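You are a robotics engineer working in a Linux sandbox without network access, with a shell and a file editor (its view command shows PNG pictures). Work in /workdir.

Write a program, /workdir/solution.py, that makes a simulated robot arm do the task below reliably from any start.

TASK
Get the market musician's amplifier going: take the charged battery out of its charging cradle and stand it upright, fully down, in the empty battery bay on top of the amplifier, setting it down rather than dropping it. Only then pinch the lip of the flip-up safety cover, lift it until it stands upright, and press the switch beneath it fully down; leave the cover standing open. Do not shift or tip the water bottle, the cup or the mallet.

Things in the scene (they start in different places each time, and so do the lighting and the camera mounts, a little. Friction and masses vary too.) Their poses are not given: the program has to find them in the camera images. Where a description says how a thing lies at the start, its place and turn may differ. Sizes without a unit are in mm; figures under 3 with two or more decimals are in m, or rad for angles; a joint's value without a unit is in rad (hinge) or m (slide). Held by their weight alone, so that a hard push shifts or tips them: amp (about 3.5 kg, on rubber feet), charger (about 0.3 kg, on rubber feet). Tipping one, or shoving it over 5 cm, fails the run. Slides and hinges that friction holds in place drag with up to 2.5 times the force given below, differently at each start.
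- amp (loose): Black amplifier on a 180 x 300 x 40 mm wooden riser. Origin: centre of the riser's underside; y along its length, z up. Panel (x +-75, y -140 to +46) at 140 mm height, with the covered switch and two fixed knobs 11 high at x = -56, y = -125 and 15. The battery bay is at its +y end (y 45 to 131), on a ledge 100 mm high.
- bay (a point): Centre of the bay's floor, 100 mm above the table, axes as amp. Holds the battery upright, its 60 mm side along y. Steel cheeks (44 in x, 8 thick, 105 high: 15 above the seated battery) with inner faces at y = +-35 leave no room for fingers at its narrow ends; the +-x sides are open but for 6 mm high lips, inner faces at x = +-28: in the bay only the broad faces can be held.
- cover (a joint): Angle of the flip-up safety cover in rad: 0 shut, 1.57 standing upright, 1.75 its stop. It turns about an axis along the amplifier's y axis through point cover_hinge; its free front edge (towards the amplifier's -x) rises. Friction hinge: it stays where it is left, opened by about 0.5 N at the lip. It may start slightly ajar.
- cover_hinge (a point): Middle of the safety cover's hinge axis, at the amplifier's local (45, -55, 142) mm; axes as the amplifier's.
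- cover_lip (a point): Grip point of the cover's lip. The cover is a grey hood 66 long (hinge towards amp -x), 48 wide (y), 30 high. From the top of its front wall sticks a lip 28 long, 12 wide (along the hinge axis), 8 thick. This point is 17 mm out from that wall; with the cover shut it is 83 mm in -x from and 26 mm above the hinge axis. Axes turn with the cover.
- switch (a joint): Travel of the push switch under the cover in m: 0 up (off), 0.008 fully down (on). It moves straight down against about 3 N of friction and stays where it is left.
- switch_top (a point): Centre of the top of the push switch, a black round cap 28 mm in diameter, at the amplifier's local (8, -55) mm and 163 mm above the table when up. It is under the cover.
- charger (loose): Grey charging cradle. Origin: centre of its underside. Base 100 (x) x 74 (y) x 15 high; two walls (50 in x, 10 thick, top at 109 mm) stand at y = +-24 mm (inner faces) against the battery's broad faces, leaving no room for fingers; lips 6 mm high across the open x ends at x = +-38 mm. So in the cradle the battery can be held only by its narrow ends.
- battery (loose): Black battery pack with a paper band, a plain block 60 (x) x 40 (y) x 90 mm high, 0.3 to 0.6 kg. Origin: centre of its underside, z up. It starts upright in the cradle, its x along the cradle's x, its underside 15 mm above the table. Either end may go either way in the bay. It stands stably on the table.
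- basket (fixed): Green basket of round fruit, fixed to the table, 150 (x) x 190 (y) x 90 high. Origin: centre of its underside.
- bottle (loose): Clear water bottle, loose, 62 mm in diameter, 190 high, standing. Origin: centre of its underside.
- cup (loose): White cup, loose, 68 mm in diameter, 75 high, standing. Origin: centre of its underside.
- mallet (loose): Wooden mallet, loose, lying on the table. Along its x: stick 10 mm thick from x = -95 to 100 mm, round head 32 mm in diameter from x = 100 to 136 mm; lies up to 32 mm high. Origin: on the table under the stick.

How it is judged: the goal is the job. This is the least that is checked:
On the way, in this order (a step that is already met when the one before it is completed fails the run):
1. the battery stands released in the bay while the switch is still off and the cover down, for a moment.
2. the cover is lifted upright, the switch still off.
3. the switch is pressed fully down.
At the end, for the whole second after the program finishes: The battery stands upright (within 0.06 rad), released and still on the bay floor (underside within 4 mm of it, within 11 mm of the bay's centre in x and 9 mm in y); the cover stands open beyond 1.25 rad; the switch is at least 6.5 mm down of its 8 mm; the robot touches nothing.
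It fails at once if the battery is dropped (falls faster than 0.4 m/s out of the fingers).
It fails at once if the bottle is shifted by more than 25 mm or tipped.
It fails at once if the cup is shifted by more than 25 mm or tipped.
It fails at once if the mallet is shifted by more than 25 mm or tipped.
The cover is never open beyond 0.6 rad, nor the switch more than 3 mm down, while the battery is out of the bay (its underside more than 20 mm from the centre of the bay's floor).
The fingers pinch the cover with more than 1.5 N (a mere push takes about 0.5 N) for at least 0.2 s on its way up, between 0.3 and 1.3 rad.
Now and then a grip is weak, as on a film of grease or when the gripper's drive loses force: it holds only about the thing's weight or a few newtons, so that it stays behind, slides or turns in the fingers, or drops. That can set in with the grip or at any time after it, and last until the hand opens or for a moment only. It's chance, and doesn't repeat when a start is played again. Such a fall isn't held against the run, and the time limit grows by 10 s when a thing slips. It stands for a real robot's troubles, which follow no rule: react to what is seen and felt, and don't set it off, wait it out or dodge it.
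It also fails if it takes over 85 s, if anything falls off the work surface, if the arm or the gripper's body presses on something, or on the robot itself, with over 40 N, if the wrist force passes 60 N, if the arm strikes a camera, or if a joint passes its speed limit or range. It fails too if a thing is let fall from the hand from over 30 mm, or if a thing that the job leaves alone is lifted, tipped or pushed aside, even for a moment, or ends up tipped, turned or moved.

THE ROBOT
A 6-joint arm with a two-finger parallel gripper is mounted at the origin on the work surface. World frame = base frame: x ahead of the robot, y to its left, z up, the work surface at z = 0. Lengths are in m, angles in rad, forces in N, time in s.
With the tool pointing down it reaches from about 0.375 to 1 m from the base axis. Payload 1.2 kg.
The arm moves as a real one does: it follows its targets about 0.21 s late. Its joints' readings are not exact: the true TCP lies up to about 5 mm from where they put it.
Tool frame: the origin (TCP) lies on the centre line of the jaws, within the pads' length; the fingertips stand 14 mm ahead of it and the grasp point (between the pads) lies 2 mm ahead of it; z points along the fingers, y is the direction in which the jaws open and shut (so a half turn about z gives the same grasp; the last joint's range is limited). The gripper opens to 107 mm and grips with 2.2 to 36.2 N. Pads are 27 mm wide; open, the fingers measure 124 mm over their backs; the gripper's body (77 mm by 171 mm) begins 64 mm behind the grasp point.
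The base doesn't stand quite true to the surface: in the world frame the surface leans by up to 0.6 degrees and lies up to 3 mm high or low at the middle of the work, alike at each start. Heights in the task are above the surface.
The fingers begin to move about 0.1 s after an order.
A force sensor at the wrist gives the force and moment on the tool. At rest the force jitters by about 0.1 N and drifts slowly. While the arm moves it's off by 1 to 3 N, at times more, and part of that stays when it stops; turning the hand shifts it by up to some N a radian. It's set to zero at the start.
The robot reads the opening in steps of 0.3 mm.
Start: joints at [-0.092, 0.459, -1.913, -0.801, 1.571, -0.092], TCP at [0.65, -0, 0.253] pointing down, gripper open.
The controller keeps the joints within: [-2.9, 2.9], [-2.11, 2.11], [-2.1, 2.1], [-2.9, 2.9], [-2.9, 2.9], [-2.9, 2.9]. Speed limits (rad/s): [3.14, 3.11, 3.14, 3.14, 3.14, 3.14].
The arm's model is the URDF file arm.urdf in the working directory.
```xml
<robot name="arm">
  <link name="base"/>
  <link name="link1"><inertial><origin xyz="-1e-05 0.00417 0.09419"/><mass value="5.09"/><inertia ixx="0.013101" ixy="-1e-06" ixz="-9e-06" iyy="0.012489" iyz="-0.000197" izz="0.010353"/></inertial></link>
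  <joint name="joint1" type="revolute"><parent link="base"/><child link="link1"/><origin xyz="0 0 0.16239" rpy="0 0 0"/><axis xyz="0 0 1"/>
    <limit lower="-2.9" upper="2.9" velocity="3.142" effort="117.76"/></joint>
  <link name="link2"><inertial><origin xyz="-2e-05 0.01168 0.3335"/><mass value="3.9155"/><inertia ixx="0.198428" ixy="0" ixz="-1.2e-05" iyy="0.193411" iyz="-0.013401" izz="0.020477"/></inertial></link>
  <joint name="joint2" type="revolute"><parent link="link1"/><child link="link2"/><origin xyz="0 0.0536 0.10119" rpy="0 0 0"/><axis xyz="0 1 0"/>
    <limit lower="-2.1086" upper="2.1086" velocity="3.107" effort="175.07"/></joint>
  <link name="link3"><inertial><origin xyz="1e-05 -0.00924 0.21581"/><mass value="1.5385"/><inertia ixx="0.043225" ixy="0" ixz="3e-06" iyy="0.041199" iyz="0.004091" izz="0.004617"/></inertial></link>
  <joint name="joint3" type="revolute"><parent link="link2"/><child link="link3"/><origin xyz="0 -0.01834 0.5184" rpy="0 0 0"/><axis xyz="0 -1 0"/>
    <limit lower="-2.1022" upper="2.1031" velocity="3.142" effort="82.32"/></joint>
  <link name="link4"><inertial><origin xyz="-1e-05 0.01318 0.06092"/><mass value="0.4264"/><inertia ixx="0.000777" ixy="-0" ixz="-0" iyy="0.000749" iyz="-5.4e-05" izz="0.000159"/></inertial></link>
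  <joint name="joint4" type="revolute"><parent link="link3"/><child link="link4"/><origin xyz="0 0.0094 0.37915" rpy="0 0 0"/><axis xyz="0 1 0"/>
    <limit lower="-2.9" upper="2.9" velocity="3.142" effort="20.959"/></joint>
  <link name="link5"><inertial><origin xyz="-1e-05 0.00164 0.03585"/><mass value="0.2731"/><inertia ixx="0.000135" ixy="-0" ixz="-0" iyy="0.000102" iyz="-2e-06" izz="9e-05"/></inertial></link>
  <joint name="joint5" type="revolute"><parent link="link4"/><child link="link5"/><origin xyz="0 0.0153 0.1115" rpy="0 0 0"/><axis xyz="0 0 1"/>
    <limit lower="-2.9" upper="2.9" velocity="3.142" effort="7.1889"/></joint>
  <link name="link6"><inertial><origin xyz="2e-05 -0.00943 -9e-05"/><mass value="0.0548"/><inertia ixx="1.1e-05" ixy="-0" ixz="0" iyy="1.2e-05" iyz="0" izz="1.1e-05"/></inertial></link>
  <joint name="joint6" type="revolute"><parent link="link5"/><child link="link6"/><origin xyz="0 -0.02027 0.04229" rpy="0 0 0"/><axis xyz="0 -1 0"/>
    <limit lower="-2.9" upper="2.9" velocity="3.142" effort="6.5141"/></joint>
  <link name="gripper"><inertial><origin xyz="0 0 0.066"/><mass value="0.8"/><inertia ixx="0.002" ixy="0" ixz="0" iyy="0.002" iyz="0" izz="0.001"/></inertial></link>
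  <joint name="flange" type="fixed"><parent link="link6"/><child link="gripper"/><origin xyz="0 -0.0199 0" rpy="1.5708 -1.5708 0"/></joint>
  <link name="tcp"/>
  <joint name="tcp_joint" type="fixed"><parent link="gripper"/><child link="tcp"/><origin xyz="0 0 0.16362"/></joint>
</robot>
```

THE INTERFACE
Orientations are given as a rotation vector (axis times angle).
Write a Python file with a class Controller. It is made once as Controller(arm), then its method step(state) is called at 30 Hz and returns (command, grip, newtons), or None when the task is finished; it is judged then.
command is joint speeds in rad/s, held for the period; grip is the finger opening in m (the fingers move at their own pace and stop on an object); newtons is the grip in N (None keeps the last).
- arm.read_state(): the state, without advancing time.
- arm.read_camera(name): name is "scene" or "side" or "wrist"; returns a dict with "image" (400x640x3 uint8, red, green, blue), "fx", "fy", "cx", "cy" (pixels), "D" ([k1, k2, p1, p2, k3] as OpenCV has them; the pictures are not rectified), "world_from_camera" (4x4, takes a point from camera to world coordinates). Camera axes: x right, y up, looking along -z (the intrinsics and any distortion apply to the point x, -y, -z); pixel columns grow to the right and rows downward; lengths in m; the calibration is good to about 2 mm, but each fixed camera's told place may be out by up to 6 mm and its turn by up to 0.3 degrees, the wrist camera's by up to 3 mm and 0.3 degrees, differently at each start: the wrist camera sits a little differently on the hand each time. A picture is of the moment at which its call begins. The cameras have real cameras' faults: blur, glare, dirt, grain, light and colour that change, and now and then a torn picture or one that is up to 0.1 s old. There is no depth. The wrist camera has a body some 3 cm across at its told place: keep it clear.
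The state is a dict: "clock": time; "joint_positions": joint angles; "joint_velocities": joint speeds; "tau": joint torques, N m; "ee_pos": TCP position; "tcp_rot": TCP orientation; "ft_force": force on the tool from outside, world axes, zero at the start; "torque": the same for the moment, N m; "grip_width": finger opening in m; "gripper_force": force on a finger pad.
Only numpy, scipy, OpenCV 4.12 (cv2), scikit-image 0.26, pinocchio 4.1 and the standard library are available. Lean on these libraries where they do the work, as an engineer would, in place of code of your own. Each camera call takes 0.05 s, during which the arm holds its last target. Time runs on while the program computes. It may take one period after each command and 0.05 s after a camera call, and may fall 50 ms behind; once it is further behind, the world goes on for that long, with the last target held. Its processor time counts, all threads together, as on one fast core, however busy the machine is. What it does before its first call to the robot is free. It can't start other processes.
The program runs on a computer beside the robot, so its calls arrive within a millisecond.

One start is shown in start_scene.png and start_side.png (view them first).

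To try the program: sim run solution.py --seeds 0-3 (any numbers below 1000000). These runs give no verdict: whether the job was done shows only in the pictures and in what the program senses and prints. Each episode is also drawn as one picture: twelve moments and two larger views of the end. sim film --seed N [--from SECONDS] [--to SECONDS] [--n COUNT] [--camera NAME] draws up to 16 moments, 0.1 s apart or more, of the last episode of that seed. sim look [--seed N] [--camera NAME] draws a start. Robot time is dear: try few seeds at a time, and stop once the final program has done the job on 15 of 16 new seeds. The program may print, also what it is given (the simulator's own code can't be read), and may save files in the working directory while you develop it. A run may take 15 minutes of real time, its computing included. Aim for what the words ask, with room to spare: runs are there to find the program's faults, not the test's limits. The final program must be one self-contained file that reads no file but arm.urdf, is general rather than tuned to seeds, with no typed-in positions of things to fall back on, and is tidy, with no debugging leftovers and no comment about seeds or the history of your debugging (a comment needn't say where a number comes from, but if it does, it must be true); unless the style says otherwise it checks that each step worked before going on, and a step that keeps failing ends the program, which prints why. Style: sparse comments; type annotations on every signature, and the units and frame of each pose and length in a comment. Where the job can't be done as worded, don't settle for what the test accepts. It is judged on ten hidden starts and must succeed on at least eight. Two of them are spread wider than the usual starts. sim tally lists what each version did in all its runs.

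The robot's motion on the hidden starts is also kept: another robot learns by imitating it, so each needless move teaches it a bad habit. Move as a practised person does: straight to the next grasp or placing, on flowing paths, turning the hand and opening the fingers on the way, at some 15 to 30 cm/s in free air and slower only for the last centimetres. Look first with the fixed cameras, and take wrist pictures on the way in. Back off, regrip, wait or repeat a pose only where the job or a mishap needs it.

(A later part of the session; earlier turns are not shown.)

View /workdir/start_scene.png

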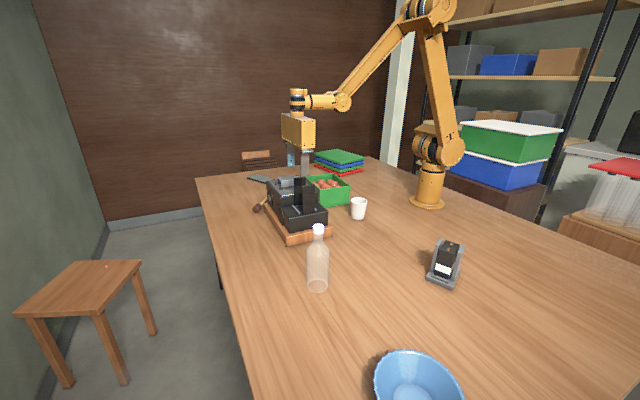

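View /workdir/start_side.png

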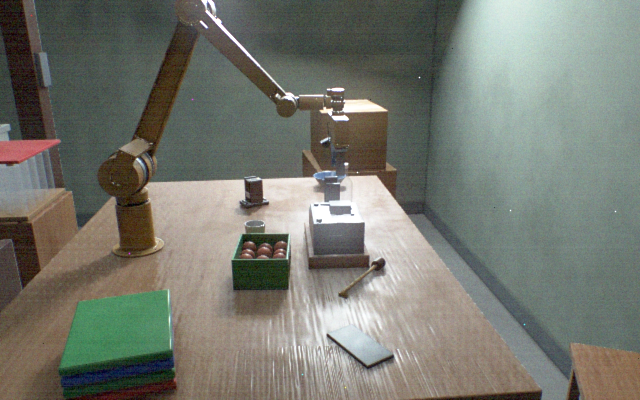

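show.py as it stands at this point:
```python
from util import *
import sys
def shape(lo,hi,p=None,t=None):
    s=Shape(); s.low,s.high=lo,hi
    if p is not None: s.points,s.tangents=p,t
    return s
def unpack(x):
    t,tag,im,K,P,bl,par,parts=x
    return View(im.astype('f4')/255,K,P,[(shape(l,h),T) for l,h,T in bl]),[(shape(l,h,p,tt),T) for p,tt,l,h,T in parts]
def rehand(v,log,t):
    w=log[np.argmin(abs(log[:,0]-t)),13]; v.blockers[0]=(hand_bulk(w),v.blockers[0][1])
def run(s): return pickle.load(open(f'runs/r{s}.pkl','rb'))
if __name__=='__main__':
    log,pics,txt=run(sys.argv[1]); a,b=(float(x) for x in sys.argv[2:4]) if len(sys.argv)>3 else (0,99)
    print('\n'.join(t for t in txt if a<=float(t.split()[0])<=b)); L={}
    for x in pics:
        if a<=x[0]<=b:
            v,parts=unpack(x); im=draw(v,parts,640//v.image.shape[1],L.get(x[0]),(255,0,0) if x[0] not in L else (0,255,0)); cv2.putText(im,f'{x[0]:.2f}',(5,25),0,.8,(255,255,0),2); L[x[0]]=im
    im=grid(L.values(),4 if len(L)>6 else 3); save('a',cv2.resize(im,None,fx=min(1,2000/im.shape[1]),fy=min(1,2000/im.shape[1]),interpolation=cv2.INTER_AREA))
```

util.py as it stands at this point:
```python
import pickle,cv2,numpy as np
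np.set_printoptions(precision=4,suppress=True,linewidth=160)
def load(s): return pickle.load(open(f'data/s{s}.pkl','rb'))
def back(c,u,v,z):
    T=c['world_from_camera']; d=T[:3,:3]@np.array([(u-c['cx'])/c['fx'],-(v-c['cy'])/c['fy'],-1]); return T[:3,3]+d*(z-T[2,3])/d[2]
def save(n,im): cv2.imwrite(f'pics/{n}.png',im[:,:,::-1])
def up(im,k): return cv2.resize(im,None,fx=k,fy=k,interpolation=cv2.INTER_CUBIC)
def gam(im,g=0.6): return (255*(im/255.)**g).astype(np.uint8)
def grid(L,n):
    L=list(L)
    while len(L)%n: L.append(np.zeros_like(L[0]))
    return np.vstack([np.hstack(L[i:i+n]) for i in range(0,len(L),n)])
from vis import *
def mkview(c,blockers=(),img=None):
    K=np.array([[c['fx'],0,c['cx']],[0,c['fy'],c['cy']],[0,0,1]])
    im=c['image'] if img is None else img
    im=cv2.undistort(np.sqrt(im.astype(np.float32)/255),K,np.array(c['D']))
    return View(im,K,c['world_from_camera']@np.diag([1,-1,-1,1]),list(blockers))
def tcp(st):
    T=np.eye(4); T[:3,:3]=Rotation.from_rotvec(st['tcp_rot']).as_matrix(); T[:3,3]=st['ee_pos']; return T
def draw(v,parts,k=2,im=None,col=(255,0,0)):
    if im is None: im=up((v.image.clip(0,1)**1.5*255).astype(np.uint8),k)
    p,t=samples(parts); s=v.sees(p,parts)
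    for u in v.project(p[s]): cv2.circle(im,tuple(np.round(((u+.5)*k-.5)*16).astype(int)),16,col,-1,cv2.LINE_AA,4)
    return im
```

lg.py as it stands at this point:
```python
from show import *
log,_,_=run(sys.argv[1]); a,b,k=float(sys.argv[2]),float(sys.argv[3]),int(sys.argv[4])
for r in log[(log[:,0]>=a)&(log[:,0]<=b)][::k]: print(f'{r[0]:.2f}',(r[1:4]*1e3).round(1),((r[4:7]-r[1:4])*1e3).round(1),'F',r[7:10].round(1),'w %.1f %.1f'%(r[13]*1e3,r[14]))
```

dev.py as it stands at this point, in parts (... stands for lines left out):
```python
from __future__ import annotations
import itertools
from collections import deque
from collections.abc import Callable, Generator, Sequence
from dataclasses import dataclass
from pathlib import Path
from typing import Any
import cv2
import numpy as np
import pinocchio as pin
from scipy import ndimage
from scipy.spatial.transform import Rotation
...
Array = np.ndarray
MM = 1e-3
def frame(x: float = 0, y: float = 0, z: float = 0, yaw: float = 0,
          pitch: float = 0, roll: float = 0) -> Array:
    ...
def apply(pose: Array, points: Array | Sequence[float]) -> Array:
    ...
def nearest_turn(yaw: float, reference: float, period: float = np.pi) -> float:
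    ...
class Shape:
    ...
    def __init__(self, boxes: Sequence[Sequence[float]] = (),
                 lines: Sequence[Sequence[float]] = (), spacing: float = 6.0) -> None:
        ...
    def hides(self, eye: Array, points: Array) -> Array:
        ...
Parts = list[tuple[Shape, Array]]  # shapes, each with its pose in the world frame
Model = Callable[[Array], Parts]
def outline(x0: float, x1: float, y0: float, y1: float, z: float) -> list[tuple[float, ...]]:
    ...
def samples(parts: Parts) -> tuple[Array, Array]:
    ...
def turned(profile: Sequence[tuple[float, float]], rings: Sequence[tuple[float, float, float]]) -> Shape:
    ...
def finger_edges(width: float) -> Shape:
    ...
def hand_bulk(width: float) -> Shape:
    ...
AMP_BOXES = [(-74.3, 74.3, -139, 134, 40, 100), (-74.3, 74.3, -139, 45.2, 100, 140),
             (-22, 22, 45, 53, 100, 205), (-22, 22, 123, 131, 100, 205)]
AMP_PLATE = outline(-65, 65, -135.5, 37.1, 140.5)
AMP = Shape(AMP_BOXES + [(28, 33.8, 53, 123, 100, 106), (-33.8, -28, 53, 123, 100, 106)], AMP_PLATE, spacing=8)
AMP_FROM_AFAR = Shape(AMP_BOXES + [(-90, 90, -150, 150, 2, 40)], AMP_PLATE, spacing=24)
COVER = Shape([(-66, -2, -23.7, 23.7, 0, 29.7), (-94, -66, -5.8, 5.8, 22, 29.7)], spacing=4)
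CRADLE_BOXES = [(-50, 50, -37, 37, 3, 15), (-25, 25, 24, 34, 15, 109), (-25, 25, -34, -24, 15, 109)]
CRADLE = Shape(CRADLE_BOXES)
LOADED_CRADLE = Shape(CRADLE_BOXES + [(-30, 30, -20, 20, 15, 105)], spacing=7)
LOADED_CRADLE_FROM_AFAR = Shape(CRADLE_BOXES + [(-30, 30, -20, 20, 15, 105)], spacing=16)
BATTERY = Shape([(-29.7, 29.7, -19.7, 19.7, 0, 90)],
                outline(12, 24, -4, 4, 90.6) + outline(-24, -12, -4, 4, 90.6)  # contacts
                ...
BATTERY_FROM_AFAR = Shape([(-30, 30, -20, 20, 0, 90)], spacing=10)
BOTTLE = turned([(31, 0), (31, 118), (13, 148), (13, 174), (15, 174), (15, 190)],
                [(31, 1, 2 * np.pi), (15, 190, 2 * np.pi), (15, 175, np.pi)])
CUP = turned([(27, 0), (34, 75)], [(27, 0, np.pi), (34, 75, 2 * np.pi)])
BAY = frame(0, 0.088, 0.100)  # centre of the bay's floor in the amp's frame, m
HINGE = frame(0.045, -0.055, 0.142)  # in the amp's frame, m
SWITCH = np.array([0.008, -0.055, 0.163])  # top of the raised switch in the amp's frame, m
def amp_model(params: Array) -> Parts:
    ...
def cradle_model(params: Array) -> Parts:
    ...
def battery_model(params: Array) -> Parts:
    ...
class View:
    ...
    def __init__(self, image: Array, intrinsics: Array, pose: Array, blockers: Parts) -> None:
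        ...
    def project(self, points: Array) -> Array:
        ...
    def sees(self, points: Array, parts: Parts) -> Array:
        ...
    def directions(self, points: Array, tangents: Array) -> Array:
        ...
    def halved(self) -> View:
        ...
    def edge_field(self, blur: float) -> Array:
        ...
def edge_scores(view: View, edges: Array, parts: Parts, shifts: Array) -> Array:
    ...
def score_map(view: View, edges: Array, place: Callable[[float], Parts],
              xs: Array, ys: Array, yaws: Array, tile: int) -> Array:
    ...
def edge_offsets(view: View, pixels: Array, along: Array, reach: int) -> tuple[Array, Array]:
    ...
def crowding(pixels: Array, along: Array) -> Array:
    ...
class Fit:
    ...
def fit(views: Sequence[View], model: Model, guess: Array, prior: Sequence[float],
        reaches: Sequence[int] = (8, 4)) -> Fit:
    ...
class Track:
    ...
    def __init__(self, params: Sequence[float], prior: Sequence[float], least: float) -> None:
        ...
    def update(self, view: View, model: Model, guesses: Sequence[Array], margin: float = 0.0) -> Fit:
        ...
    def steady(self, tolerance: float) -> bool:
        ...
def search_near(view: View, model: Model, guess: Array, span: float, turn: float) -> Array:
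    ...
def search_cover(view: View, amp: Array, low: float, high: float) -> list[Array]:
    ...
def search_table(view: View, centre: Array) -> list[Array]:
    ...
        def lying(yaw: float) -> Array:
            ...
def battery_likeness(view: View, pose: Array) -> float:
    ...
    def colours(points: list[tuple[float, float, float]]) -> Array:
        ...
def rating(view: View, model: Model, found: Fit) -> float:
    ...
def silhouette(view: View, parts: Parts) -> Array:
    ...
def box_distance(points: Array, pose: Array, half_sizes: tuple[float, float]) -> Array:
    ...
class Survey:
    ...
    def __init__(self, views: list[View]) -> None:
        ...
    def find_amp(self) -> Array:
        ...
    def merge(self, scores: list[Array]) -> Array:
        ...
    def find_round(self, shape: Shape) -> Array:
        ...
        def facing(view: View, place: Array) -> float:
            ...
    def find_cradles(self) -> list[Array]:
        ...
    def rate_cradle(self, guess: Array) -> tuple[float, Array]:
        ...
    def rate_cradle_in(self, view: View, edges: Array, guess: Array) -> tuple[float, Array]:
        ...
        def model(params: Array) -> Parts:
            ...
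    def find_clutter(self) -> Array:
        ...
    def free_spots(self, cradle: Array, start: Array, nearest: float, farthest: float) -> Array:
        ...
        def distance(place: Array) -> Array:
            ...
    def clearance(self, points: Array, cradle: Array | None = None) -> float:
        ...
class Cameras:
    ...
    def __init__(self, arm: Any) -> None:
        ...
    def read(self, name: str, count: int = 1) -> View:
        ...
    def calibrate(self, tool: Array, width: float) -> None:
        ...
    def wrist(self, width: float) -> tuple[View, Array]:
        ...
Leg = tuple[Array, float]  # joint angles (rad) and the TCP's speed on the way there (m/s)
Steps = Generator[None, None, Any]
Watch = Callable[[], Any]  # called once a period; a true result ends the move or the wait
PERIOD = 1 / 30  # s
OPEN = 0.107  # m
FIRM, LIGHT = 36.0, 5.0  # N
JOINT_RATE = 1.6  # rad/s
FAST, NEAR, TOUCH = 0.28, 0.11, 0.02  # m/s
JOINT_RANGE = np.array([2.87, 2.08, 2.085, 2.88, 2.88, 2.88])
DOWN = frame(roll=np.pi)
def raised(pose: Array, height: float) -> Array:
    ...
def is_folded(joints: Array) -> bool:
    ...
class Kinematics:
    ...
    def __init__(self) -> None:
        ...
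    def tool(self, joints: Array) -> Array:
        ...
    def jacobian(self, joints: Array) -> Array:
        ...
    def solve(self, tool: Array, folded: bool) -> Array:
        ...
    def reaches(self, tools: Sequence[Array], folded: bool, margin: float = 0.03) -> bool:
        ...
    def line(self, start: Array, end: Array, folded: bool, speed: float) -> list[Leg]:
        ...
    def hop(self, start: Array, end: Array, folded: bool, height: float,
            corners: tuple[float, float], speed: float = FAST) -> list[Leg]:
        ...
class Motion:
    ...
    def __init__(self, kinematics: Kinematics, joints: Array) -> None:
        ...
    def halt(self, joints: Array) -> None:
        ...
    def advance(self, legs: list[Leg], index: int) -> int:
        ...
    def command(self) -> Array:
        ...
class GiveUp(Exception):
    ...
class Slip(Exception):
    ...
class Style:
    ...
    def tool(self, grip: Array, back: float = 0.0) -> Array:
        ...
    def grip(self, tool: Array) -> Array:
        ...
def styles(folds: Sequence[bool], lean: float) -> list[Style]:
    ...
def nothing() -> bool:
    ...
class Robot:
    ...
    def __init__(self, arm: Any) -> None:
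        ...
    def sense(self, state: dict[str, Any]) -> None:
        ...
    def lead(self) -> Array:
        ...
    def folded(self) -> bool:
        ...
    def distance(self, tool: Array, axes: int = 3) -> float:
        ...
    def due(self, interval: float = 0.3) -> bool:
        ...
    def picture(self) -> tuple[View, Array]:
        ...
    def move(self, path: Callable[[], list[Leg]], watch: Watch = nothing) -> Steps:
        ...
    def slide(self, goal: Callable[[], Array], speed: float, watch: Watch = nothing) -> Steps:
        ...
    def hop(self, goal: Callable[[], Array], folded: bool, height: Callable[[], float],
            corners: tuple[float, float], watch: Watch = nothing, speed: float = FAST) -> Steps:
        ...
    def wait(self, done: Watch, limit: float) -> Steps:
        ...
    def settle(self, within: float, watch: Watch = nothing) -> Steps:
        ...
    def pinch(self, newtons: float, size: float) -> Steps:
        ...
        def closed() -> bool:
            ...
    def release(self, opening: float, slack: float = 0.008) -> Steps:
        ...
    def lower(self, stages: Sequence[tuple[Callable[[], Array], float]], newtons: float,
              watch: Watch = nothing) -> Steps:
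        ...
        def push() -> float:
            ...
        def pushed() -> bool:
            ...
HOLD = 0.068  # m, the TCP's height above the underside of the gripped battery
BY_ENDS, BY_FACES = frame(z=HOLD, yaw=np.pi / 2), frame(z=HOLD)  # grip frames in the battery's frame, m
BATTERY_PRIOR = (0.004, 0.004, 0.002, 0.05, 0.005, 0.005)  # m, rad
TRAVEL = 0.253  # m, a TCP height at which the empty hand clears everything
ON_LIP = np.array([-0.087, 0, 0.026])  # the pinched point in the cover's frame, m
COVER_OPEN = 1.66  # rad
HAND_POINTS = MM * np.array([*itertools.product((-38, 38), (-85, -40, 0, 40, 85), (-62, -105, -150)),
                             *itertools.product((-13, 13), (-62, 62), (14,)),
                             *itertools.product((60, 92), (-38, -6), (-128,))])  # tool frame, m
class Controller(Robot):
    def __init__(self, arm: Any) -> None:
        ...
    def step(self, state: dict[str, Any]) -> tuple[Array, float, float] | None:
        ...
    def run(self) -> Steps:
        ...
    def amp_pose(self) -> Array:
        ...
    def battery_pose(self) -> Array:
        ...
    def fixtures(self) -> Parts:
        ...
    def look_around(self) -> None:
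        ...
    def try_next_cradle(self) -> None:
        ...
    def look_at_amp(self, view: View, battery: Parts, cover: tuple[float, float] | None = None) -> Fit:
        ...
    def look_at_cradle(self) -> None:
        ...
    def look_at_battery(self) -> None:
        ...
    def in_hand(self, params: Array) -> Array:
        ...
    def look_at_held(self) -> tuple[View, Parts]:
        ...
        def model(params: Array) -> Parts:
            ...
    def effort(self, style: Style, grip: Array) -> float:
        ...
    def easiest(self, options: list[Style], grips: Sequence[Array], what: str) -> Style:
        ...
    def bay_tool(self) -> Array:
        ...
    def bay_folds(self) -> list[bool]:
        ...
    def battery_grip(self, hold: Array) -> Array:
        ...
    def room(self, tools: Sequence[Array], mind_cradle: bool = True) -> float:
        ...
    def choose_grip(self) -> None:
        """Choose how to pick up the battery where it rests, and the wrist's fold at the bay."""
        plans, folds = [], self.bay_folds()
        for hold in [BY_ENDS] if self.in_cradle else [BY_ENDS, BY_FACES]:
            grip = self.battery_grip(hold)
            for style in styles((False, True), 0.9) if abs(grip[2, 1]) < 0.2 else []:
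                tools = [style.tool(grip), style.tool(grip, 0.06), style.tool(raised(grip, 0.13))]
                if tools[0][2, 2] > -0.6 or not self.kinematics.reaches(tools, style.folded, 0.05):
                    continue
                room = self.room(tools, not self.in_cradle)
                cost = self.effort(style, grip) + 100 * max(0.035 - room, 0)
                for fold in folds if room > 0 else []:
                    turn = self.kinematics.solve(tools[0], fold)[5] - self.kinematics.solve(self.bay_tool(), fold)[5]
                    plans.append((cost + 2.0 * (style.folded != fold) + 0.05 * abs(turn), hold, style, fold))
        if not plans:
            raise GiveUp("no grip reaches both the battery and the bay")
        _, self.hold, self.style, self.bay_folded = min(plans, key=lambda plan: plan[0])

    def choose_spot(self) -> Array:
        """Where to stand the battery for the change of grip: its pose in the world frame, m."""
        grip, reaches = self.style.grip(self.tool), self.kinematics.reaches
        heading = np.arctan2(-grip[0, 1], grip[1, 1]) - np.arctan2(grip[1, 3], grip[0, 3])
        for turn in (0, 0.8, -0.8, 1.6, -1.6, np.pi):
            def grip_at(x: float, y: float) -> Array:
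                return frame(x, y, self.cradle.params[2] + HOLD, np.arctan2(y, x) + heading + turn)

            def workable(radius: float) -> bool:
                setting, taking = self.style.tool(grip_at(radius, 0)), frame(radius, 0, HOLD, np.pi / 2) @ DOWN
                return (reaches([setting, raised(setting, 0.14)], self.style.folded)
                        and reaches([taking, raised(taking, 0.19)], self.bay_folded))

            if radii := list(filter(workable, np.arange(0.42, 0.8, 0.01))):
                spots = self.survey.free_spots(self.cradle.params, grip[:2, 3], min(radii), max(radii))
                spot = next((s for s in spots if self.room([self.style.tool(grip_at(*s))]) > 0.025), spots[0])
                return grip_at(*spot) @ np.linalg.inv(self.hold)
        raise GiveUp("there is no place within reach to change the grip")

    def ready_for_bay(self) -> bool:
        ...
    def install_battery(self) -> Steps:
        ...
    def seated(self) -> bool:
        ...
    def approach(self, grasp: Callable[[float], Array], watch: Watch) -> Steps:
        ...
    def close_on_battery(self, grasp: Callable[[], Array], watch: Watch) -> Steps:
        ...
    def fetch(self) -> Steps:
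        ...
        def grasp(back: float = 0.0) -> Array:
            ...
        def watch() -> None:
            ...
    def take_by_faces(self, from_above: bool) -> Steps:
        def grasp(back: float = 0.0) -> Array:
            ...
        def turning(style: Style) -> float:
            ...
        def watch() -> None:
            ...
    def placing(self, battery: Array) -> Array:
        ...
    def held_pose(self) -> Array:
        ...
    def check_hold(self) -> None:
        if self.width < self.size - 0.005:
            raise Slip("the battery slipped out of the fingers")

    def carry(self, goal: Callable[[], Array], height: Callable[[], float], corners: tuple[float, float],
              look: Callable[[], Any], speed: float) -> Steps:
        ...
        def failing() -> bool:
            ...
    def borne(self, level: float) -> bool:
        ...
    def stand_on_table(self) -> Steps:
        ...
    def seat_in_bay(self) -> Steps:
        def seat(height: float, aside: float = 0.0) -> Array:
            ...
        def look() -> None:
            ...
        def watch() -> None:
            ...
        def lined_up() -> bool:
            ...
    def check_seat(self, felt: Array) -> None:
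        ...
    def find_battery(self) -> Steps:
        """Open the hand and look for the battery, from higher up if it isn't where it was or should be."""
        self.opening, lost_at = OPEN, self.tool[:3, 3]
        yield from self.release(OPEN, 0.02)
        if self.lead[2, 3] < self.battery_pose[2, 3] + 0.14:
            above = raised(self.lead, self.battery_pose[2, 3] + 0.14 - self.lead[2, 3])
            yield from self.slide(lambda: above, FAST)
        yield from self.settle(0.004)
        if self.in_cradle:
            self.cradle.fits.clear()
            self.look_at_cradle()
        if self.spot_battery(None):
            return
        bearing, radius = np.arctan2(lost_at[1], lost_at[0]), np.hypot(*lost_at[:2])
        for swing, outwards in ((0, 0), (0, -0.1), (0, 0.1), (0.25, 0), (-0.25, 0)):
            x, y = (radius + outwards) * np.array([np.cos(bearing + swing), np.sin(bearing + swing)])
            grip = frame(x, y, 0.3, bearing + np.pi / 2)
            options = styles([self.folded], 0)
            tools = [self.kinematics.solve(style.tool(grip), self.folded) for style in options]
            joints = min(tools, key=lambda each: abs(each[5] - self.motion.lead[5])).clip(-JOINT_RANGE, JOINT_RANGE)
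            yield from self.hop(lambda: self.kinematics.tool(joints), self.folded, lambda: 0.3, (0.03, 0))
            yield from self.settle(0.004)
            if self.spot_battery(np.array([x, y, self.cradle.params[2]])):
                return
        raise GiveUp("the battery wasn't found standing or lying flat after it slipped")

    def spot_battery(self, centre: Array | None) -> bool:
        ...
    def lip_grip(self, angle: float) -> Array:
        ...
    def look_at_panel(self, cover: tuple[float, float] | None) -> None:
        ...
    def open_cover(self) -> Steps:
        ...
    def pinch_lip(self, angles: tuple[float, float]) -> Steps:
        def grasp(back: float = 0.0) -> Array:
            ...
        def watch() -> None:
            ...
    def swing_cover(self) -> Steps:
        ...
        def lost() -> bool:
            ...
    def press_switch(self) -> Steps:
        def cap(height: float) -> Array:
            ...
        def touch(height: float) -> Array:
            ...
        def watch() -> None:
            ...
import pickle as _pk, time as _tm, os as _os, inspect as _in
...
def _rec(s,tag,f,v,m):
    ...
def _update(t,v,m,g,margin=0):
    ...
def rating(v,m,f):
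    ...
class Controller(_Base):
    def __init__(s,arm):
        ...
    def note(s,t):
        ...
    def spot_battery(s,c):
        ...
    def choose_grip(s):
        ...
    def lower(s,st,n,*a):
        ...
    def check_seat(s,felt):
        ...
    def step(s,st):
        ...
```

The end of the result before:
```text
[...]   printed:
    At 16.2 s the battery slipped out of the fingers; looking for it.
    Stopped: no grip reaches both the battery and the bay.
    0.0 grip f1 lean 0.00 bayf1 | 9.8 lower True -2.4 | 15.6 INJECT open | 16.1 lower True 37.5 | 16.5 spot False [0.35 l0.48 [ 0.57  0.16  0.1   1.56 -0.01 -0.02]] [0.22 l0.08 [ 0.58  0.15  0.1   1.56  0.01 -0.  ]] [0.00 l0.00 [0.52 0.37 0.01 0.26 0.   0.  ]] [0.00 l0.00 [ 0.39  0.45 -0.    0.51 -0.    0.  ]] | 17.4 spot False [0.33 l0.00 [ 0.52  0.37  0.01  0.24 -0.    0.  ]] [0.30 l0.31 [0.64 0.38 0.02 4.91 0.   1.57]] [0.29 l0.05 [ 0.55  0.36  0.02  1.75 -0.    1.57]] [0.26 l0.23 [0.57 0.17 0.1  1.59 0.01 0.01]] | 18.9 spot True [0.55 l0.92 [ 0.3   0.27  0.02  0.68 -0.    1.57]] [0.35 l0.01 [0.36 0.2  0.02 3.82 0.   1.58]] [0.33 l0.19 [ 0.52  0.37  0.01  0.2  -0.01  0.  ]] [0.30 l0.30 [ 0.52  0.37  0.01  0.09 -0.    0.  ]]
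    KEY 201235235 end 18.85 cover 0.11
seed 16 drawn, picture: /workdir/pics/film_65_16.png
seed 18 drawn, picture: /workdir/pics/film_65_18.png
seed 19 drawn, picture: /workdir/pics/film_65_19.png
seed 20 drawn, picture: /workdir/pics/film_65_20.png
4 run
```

```bash
cd /workdir; python show.py 16 12 15 >/dev/null; cp pics/a.png /tmp/a1.png;  python show.py 20 15 19 >/dev/null; python -c "
from util import *
save('b',np.vstack([cv2.resize(cv2.imread(f),None,fx=1920/cv2.imread(f).shape[1],fy=1920/cv2.imread(f).shape[1])[:,:,::-1] for f in('/tmp/a1.png','pics/a.png')]))"; python lg.py 20 15.4 16.3 2; sim film --seed 20 --from 15.4 --to 17 --n 12; sim tally | tail -3
```

View /workdir/pics/b.png

```text
15.42 [567.2 159.2 257.6] [ -0.3   0.4 -17.2] F [ 4.6 -2.  -2.6] w 39.9 36.0
15.48 [567.2 159.2 253.4] [ -0.3   0.4 -20.3] F [ 4.1 -1.6 -2.2] w 39.9 36.0
15.55 [567.3 159.2 248.3] [ -0.4   0.5 -22.6] F [ 3.9 -1.5 -3.3] w 39.9 36.0
15.62 [567.4 159.3 242.4] [ -0.5   0.5 -24. ] F [ 3.7 -2.2 -3.7] w 39.9 36.0
15.68 [567.2 159.3 236. ] [ -0.4   0.5 -24.1] F [ 4.2 -2.9 -0.3] w 41.2 0.0
15.75 [567.3 159.5 229.4] [ -0.4   0.4 -24.1] F [ 3.3 -3.   0.2] w 42.5 0.0
15.82 [567.3 159.6 222.5] [ -0.4   0.3 -23.8] F [ 4.3 -1.2 -0.6] w 42.8 0.0
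15.88 [567.3 159.7 215.6] [ -0.4   0.1 -23.5] F [ 3.9 -1.4  0.3] w 42.8 0.0
15.95 [567.3 159.8 208.9] [ -0.4   0.1 -24.1] F [ 3.6 -1.6 -0.1] w 42.8 0.0
16.02 [566.6 159.9 203. ] [ 0.  0. -0.] F [ 3.6 -0.6 26.1] w 43.2 14.5
16.08 [564.4 160.  202.2] [ 2.2 -0.1  0.8] F [ 0.2 -0.4 42.4] w 40.5 21.4
16.25 [565.7 160.3 204.6] [ 0.9 -0.4 -0.7] F [ 2.4 -1.1 20.6] w 19.6 33.8
picture: /workdir/pics/part_1_20.png
version 7, dev.py: 4 runs, on seeds 14-17; peak wrist force 24 N, highest fall 0 mm, largest shift of a thing to be left alone 4 mm
version 8, dev.py: 4 runs, on seeds 16,18-20; peak wrist force 38 N, highest fall 149 mm, largest shift of a thing to be left alone 0 mm
The program as it stands hasn't run.
```

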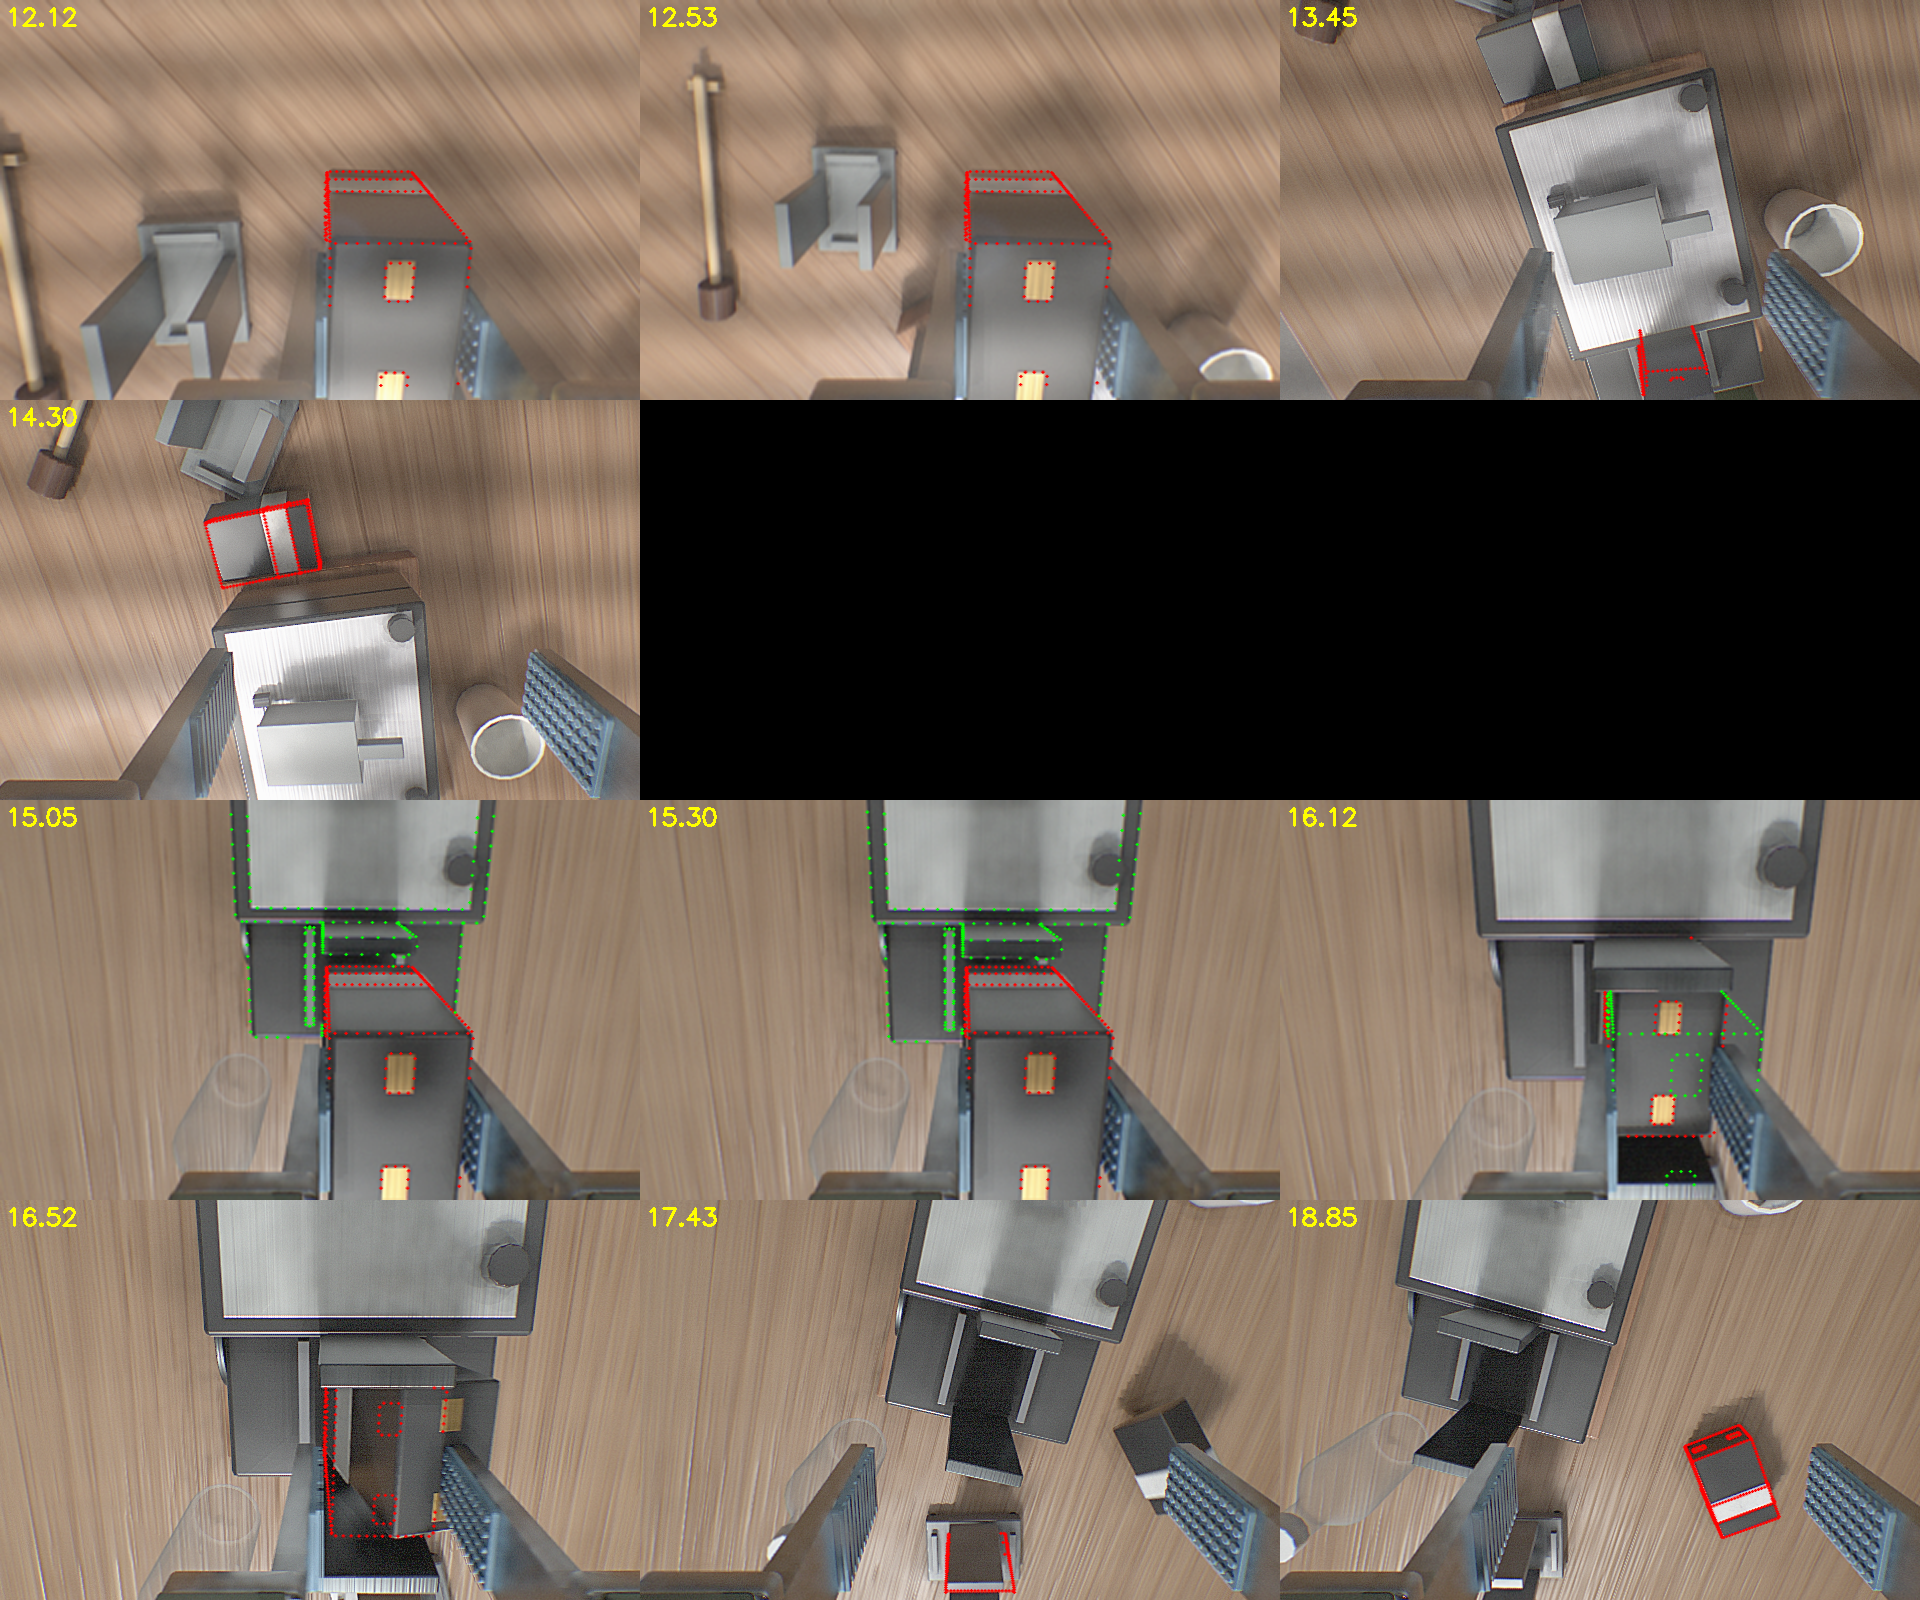

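```bash
cd /workdir; python - <<'E'
def rep(a,b):
    global s
    assert a in s,a
    s=s.replace(a,b)
s=open('task.txt').read()
rep("raised(taking, 0.19)","raised(taking, 0.13)")
rep("np.arange(0.42, 0.8, 0.01)","np.arange(0.42, 0.8, 0.005)")
rep("if self.width < self.size - 0.005:","if self.width < self.size - 0.005 or self.pad_force < 0.2:")
rep('''        self.opening, lost_at = OPEN, self.tool[:3, 3]
''','''        lost_at = self.tool[:3, 3]
        self.motion.halt(self.joints)
''')
rep('''styles((False, True), 0.9) if abs(grip[2, 1]) < 0.2 else []:''','''styles((False, True), 1.15) if abs(grip[2, 1]) < 0.2 else []:''')
rep('''                if tools[0][2, 2] > -0.6 or not self''','''                lowest = apply(style.tool(BY_FACES), HAND_POINTS)[:, 2].min()
                if tools[0][2, 2] > -0.6 or lowest < 0.04 or not self''')
open('task.txt','w').write(s)
E
cat > plan.py <<'E'
import pickle,sys,time
exec(''.join(open(f).read() for f in('vis.py','cam.txt','mot.txt','task.txt')))
import util
np.set_printoptions(precision=3,suppress=True,linewidth=200)
q0=np.array([-0.092, 0.459, -1.913, -0.801, 1.571, -0.092])
def mk(amp,cr,bottle,cup):
    c=Controller(None); c.sense(dict(clock=0,joint_positions=q0,grip_width=.107,gripper_force=0,ft_force=[0,0,0]))
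    S=Survey.__new__(Survey); S.xs, S.ys = np.arange(0.27, 0.87, 0.005), np.arange(-0.6, 0.6, 0.005); S.grid = np.stack(np.meshgrid(S.xs, S.ys, indexing="ij"), -1)
    S.amp,S.bottle,S.cup,S.cradles,S.clutter=amp,bottle,cup,[cr],0; c.survey=S
    c.amp=Track([*amp,0,0,.1],None,0); c.try_next_cradle(); return c
if __name__=='__main__':
    R=pickle.load(open('lay.pkl','rb')); c=mk(*R[20]); c.in_cradle=False; c.battery=Track([.3,.27,.02,.68,0,1.57],None,0); print(R[20])
    g=c.battery_grip(BY_ENDS); print(g)
    for st in styles((True,),1.15):
        T=st.tool(g)
        if T[2,2]<-.6 and st.turn==0: print(st.lean,c.kinematics.solve(T,True),c.kinematics.solve(raised(T,.13),True),c.room([T]))
    print(c.bay_folds()); c.choose_grip(); print(c.style)
E
python plan.py
```

```text
(array([ 0.564,  0.061, -0.002,  0.008]), array([0.524, 0.369, 0.248]), array([0.67 , 0.285]), array([ 0.415, -0.06 ]))
[[-0.001 -0.778  0.629  0.343]
 [ 0.001 -0.629 -0.778  0.217]
 [ 1.     0.     0.001  0.027]
 [ 0.     0.     0.     1.   ]]
0.65 [ 0.069  1.248 -1.678  2.432 -2.281  0.714] [ 0.069  1.004 -1.772  2.582 -2.281  0.714] 0.0
0.7000000000000001 [ 0.081  1.22  -1.687  2.394 -2.254  0.757] [ 0.081  0.978 -1.771  2.552 -2.254  0.757] 0.0
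0.75 [ 0.094  1.193 -1.697  2.358 -2.226  0.799] [ 0.094  0.953 -1.771  2.524 -2.226  0.799] 0.0
0.8 [ 0.107  1.167 -1.707  2.323 -2.196  0.839] [ 0.107  0.928 -1.772  2.497 -2.196  0.839] 0.0
0.8500000000000001 [ 0.122  1.141 -1.717  2.289 -2.164  0.878] [ 0.122  0.904 -1.773  2.471 -2.164  0.878] 0.0
0.9 [ 0.137  1.117 -1.728  2.257 -2.131  0.915] [ 0.137  0.881 -1.775  2.446 -2.131  0.915] 0.002314853417792709
0.9500000000000001 [ 0.153  1.093 -1.738  2.226 -2.097  0.95 ] [ 0.153  0.858 -1.777  2.422 -2.097  0.95 ] 0.005336252901375446
1.0 [ 0.17   1.071 -1.749  2.196 -2.061  0.985] [ 0.17   0.837 -1.78   2.399 -2.061  0.985] 0.008541500987208198
1.05 [ 0.188  1.049 -1.759  2.168 -2.024  1.018] [ 0.188  0.817 -1.782  2.377 -2.024  1.018] 0.011922586224337312
1.1 [ 0.207  1.029 -1.769  2.142 -1.986  1.05 ] [ 0.207  0.798 -1.786  2.356 -1.986  1.05 ] 0.015852224655566526
1.1500000000000001 [ 0.226  1.01  -1.779  2.117 -1.946  1.08 ] [ 0.226  0.78  -1.789  2.337 -1.946  1.08 ] 0.020936274793552947
[True]
Style(folded=True, lean=np.float64(1.1500000000000001), turn=3.141592653589793)
```

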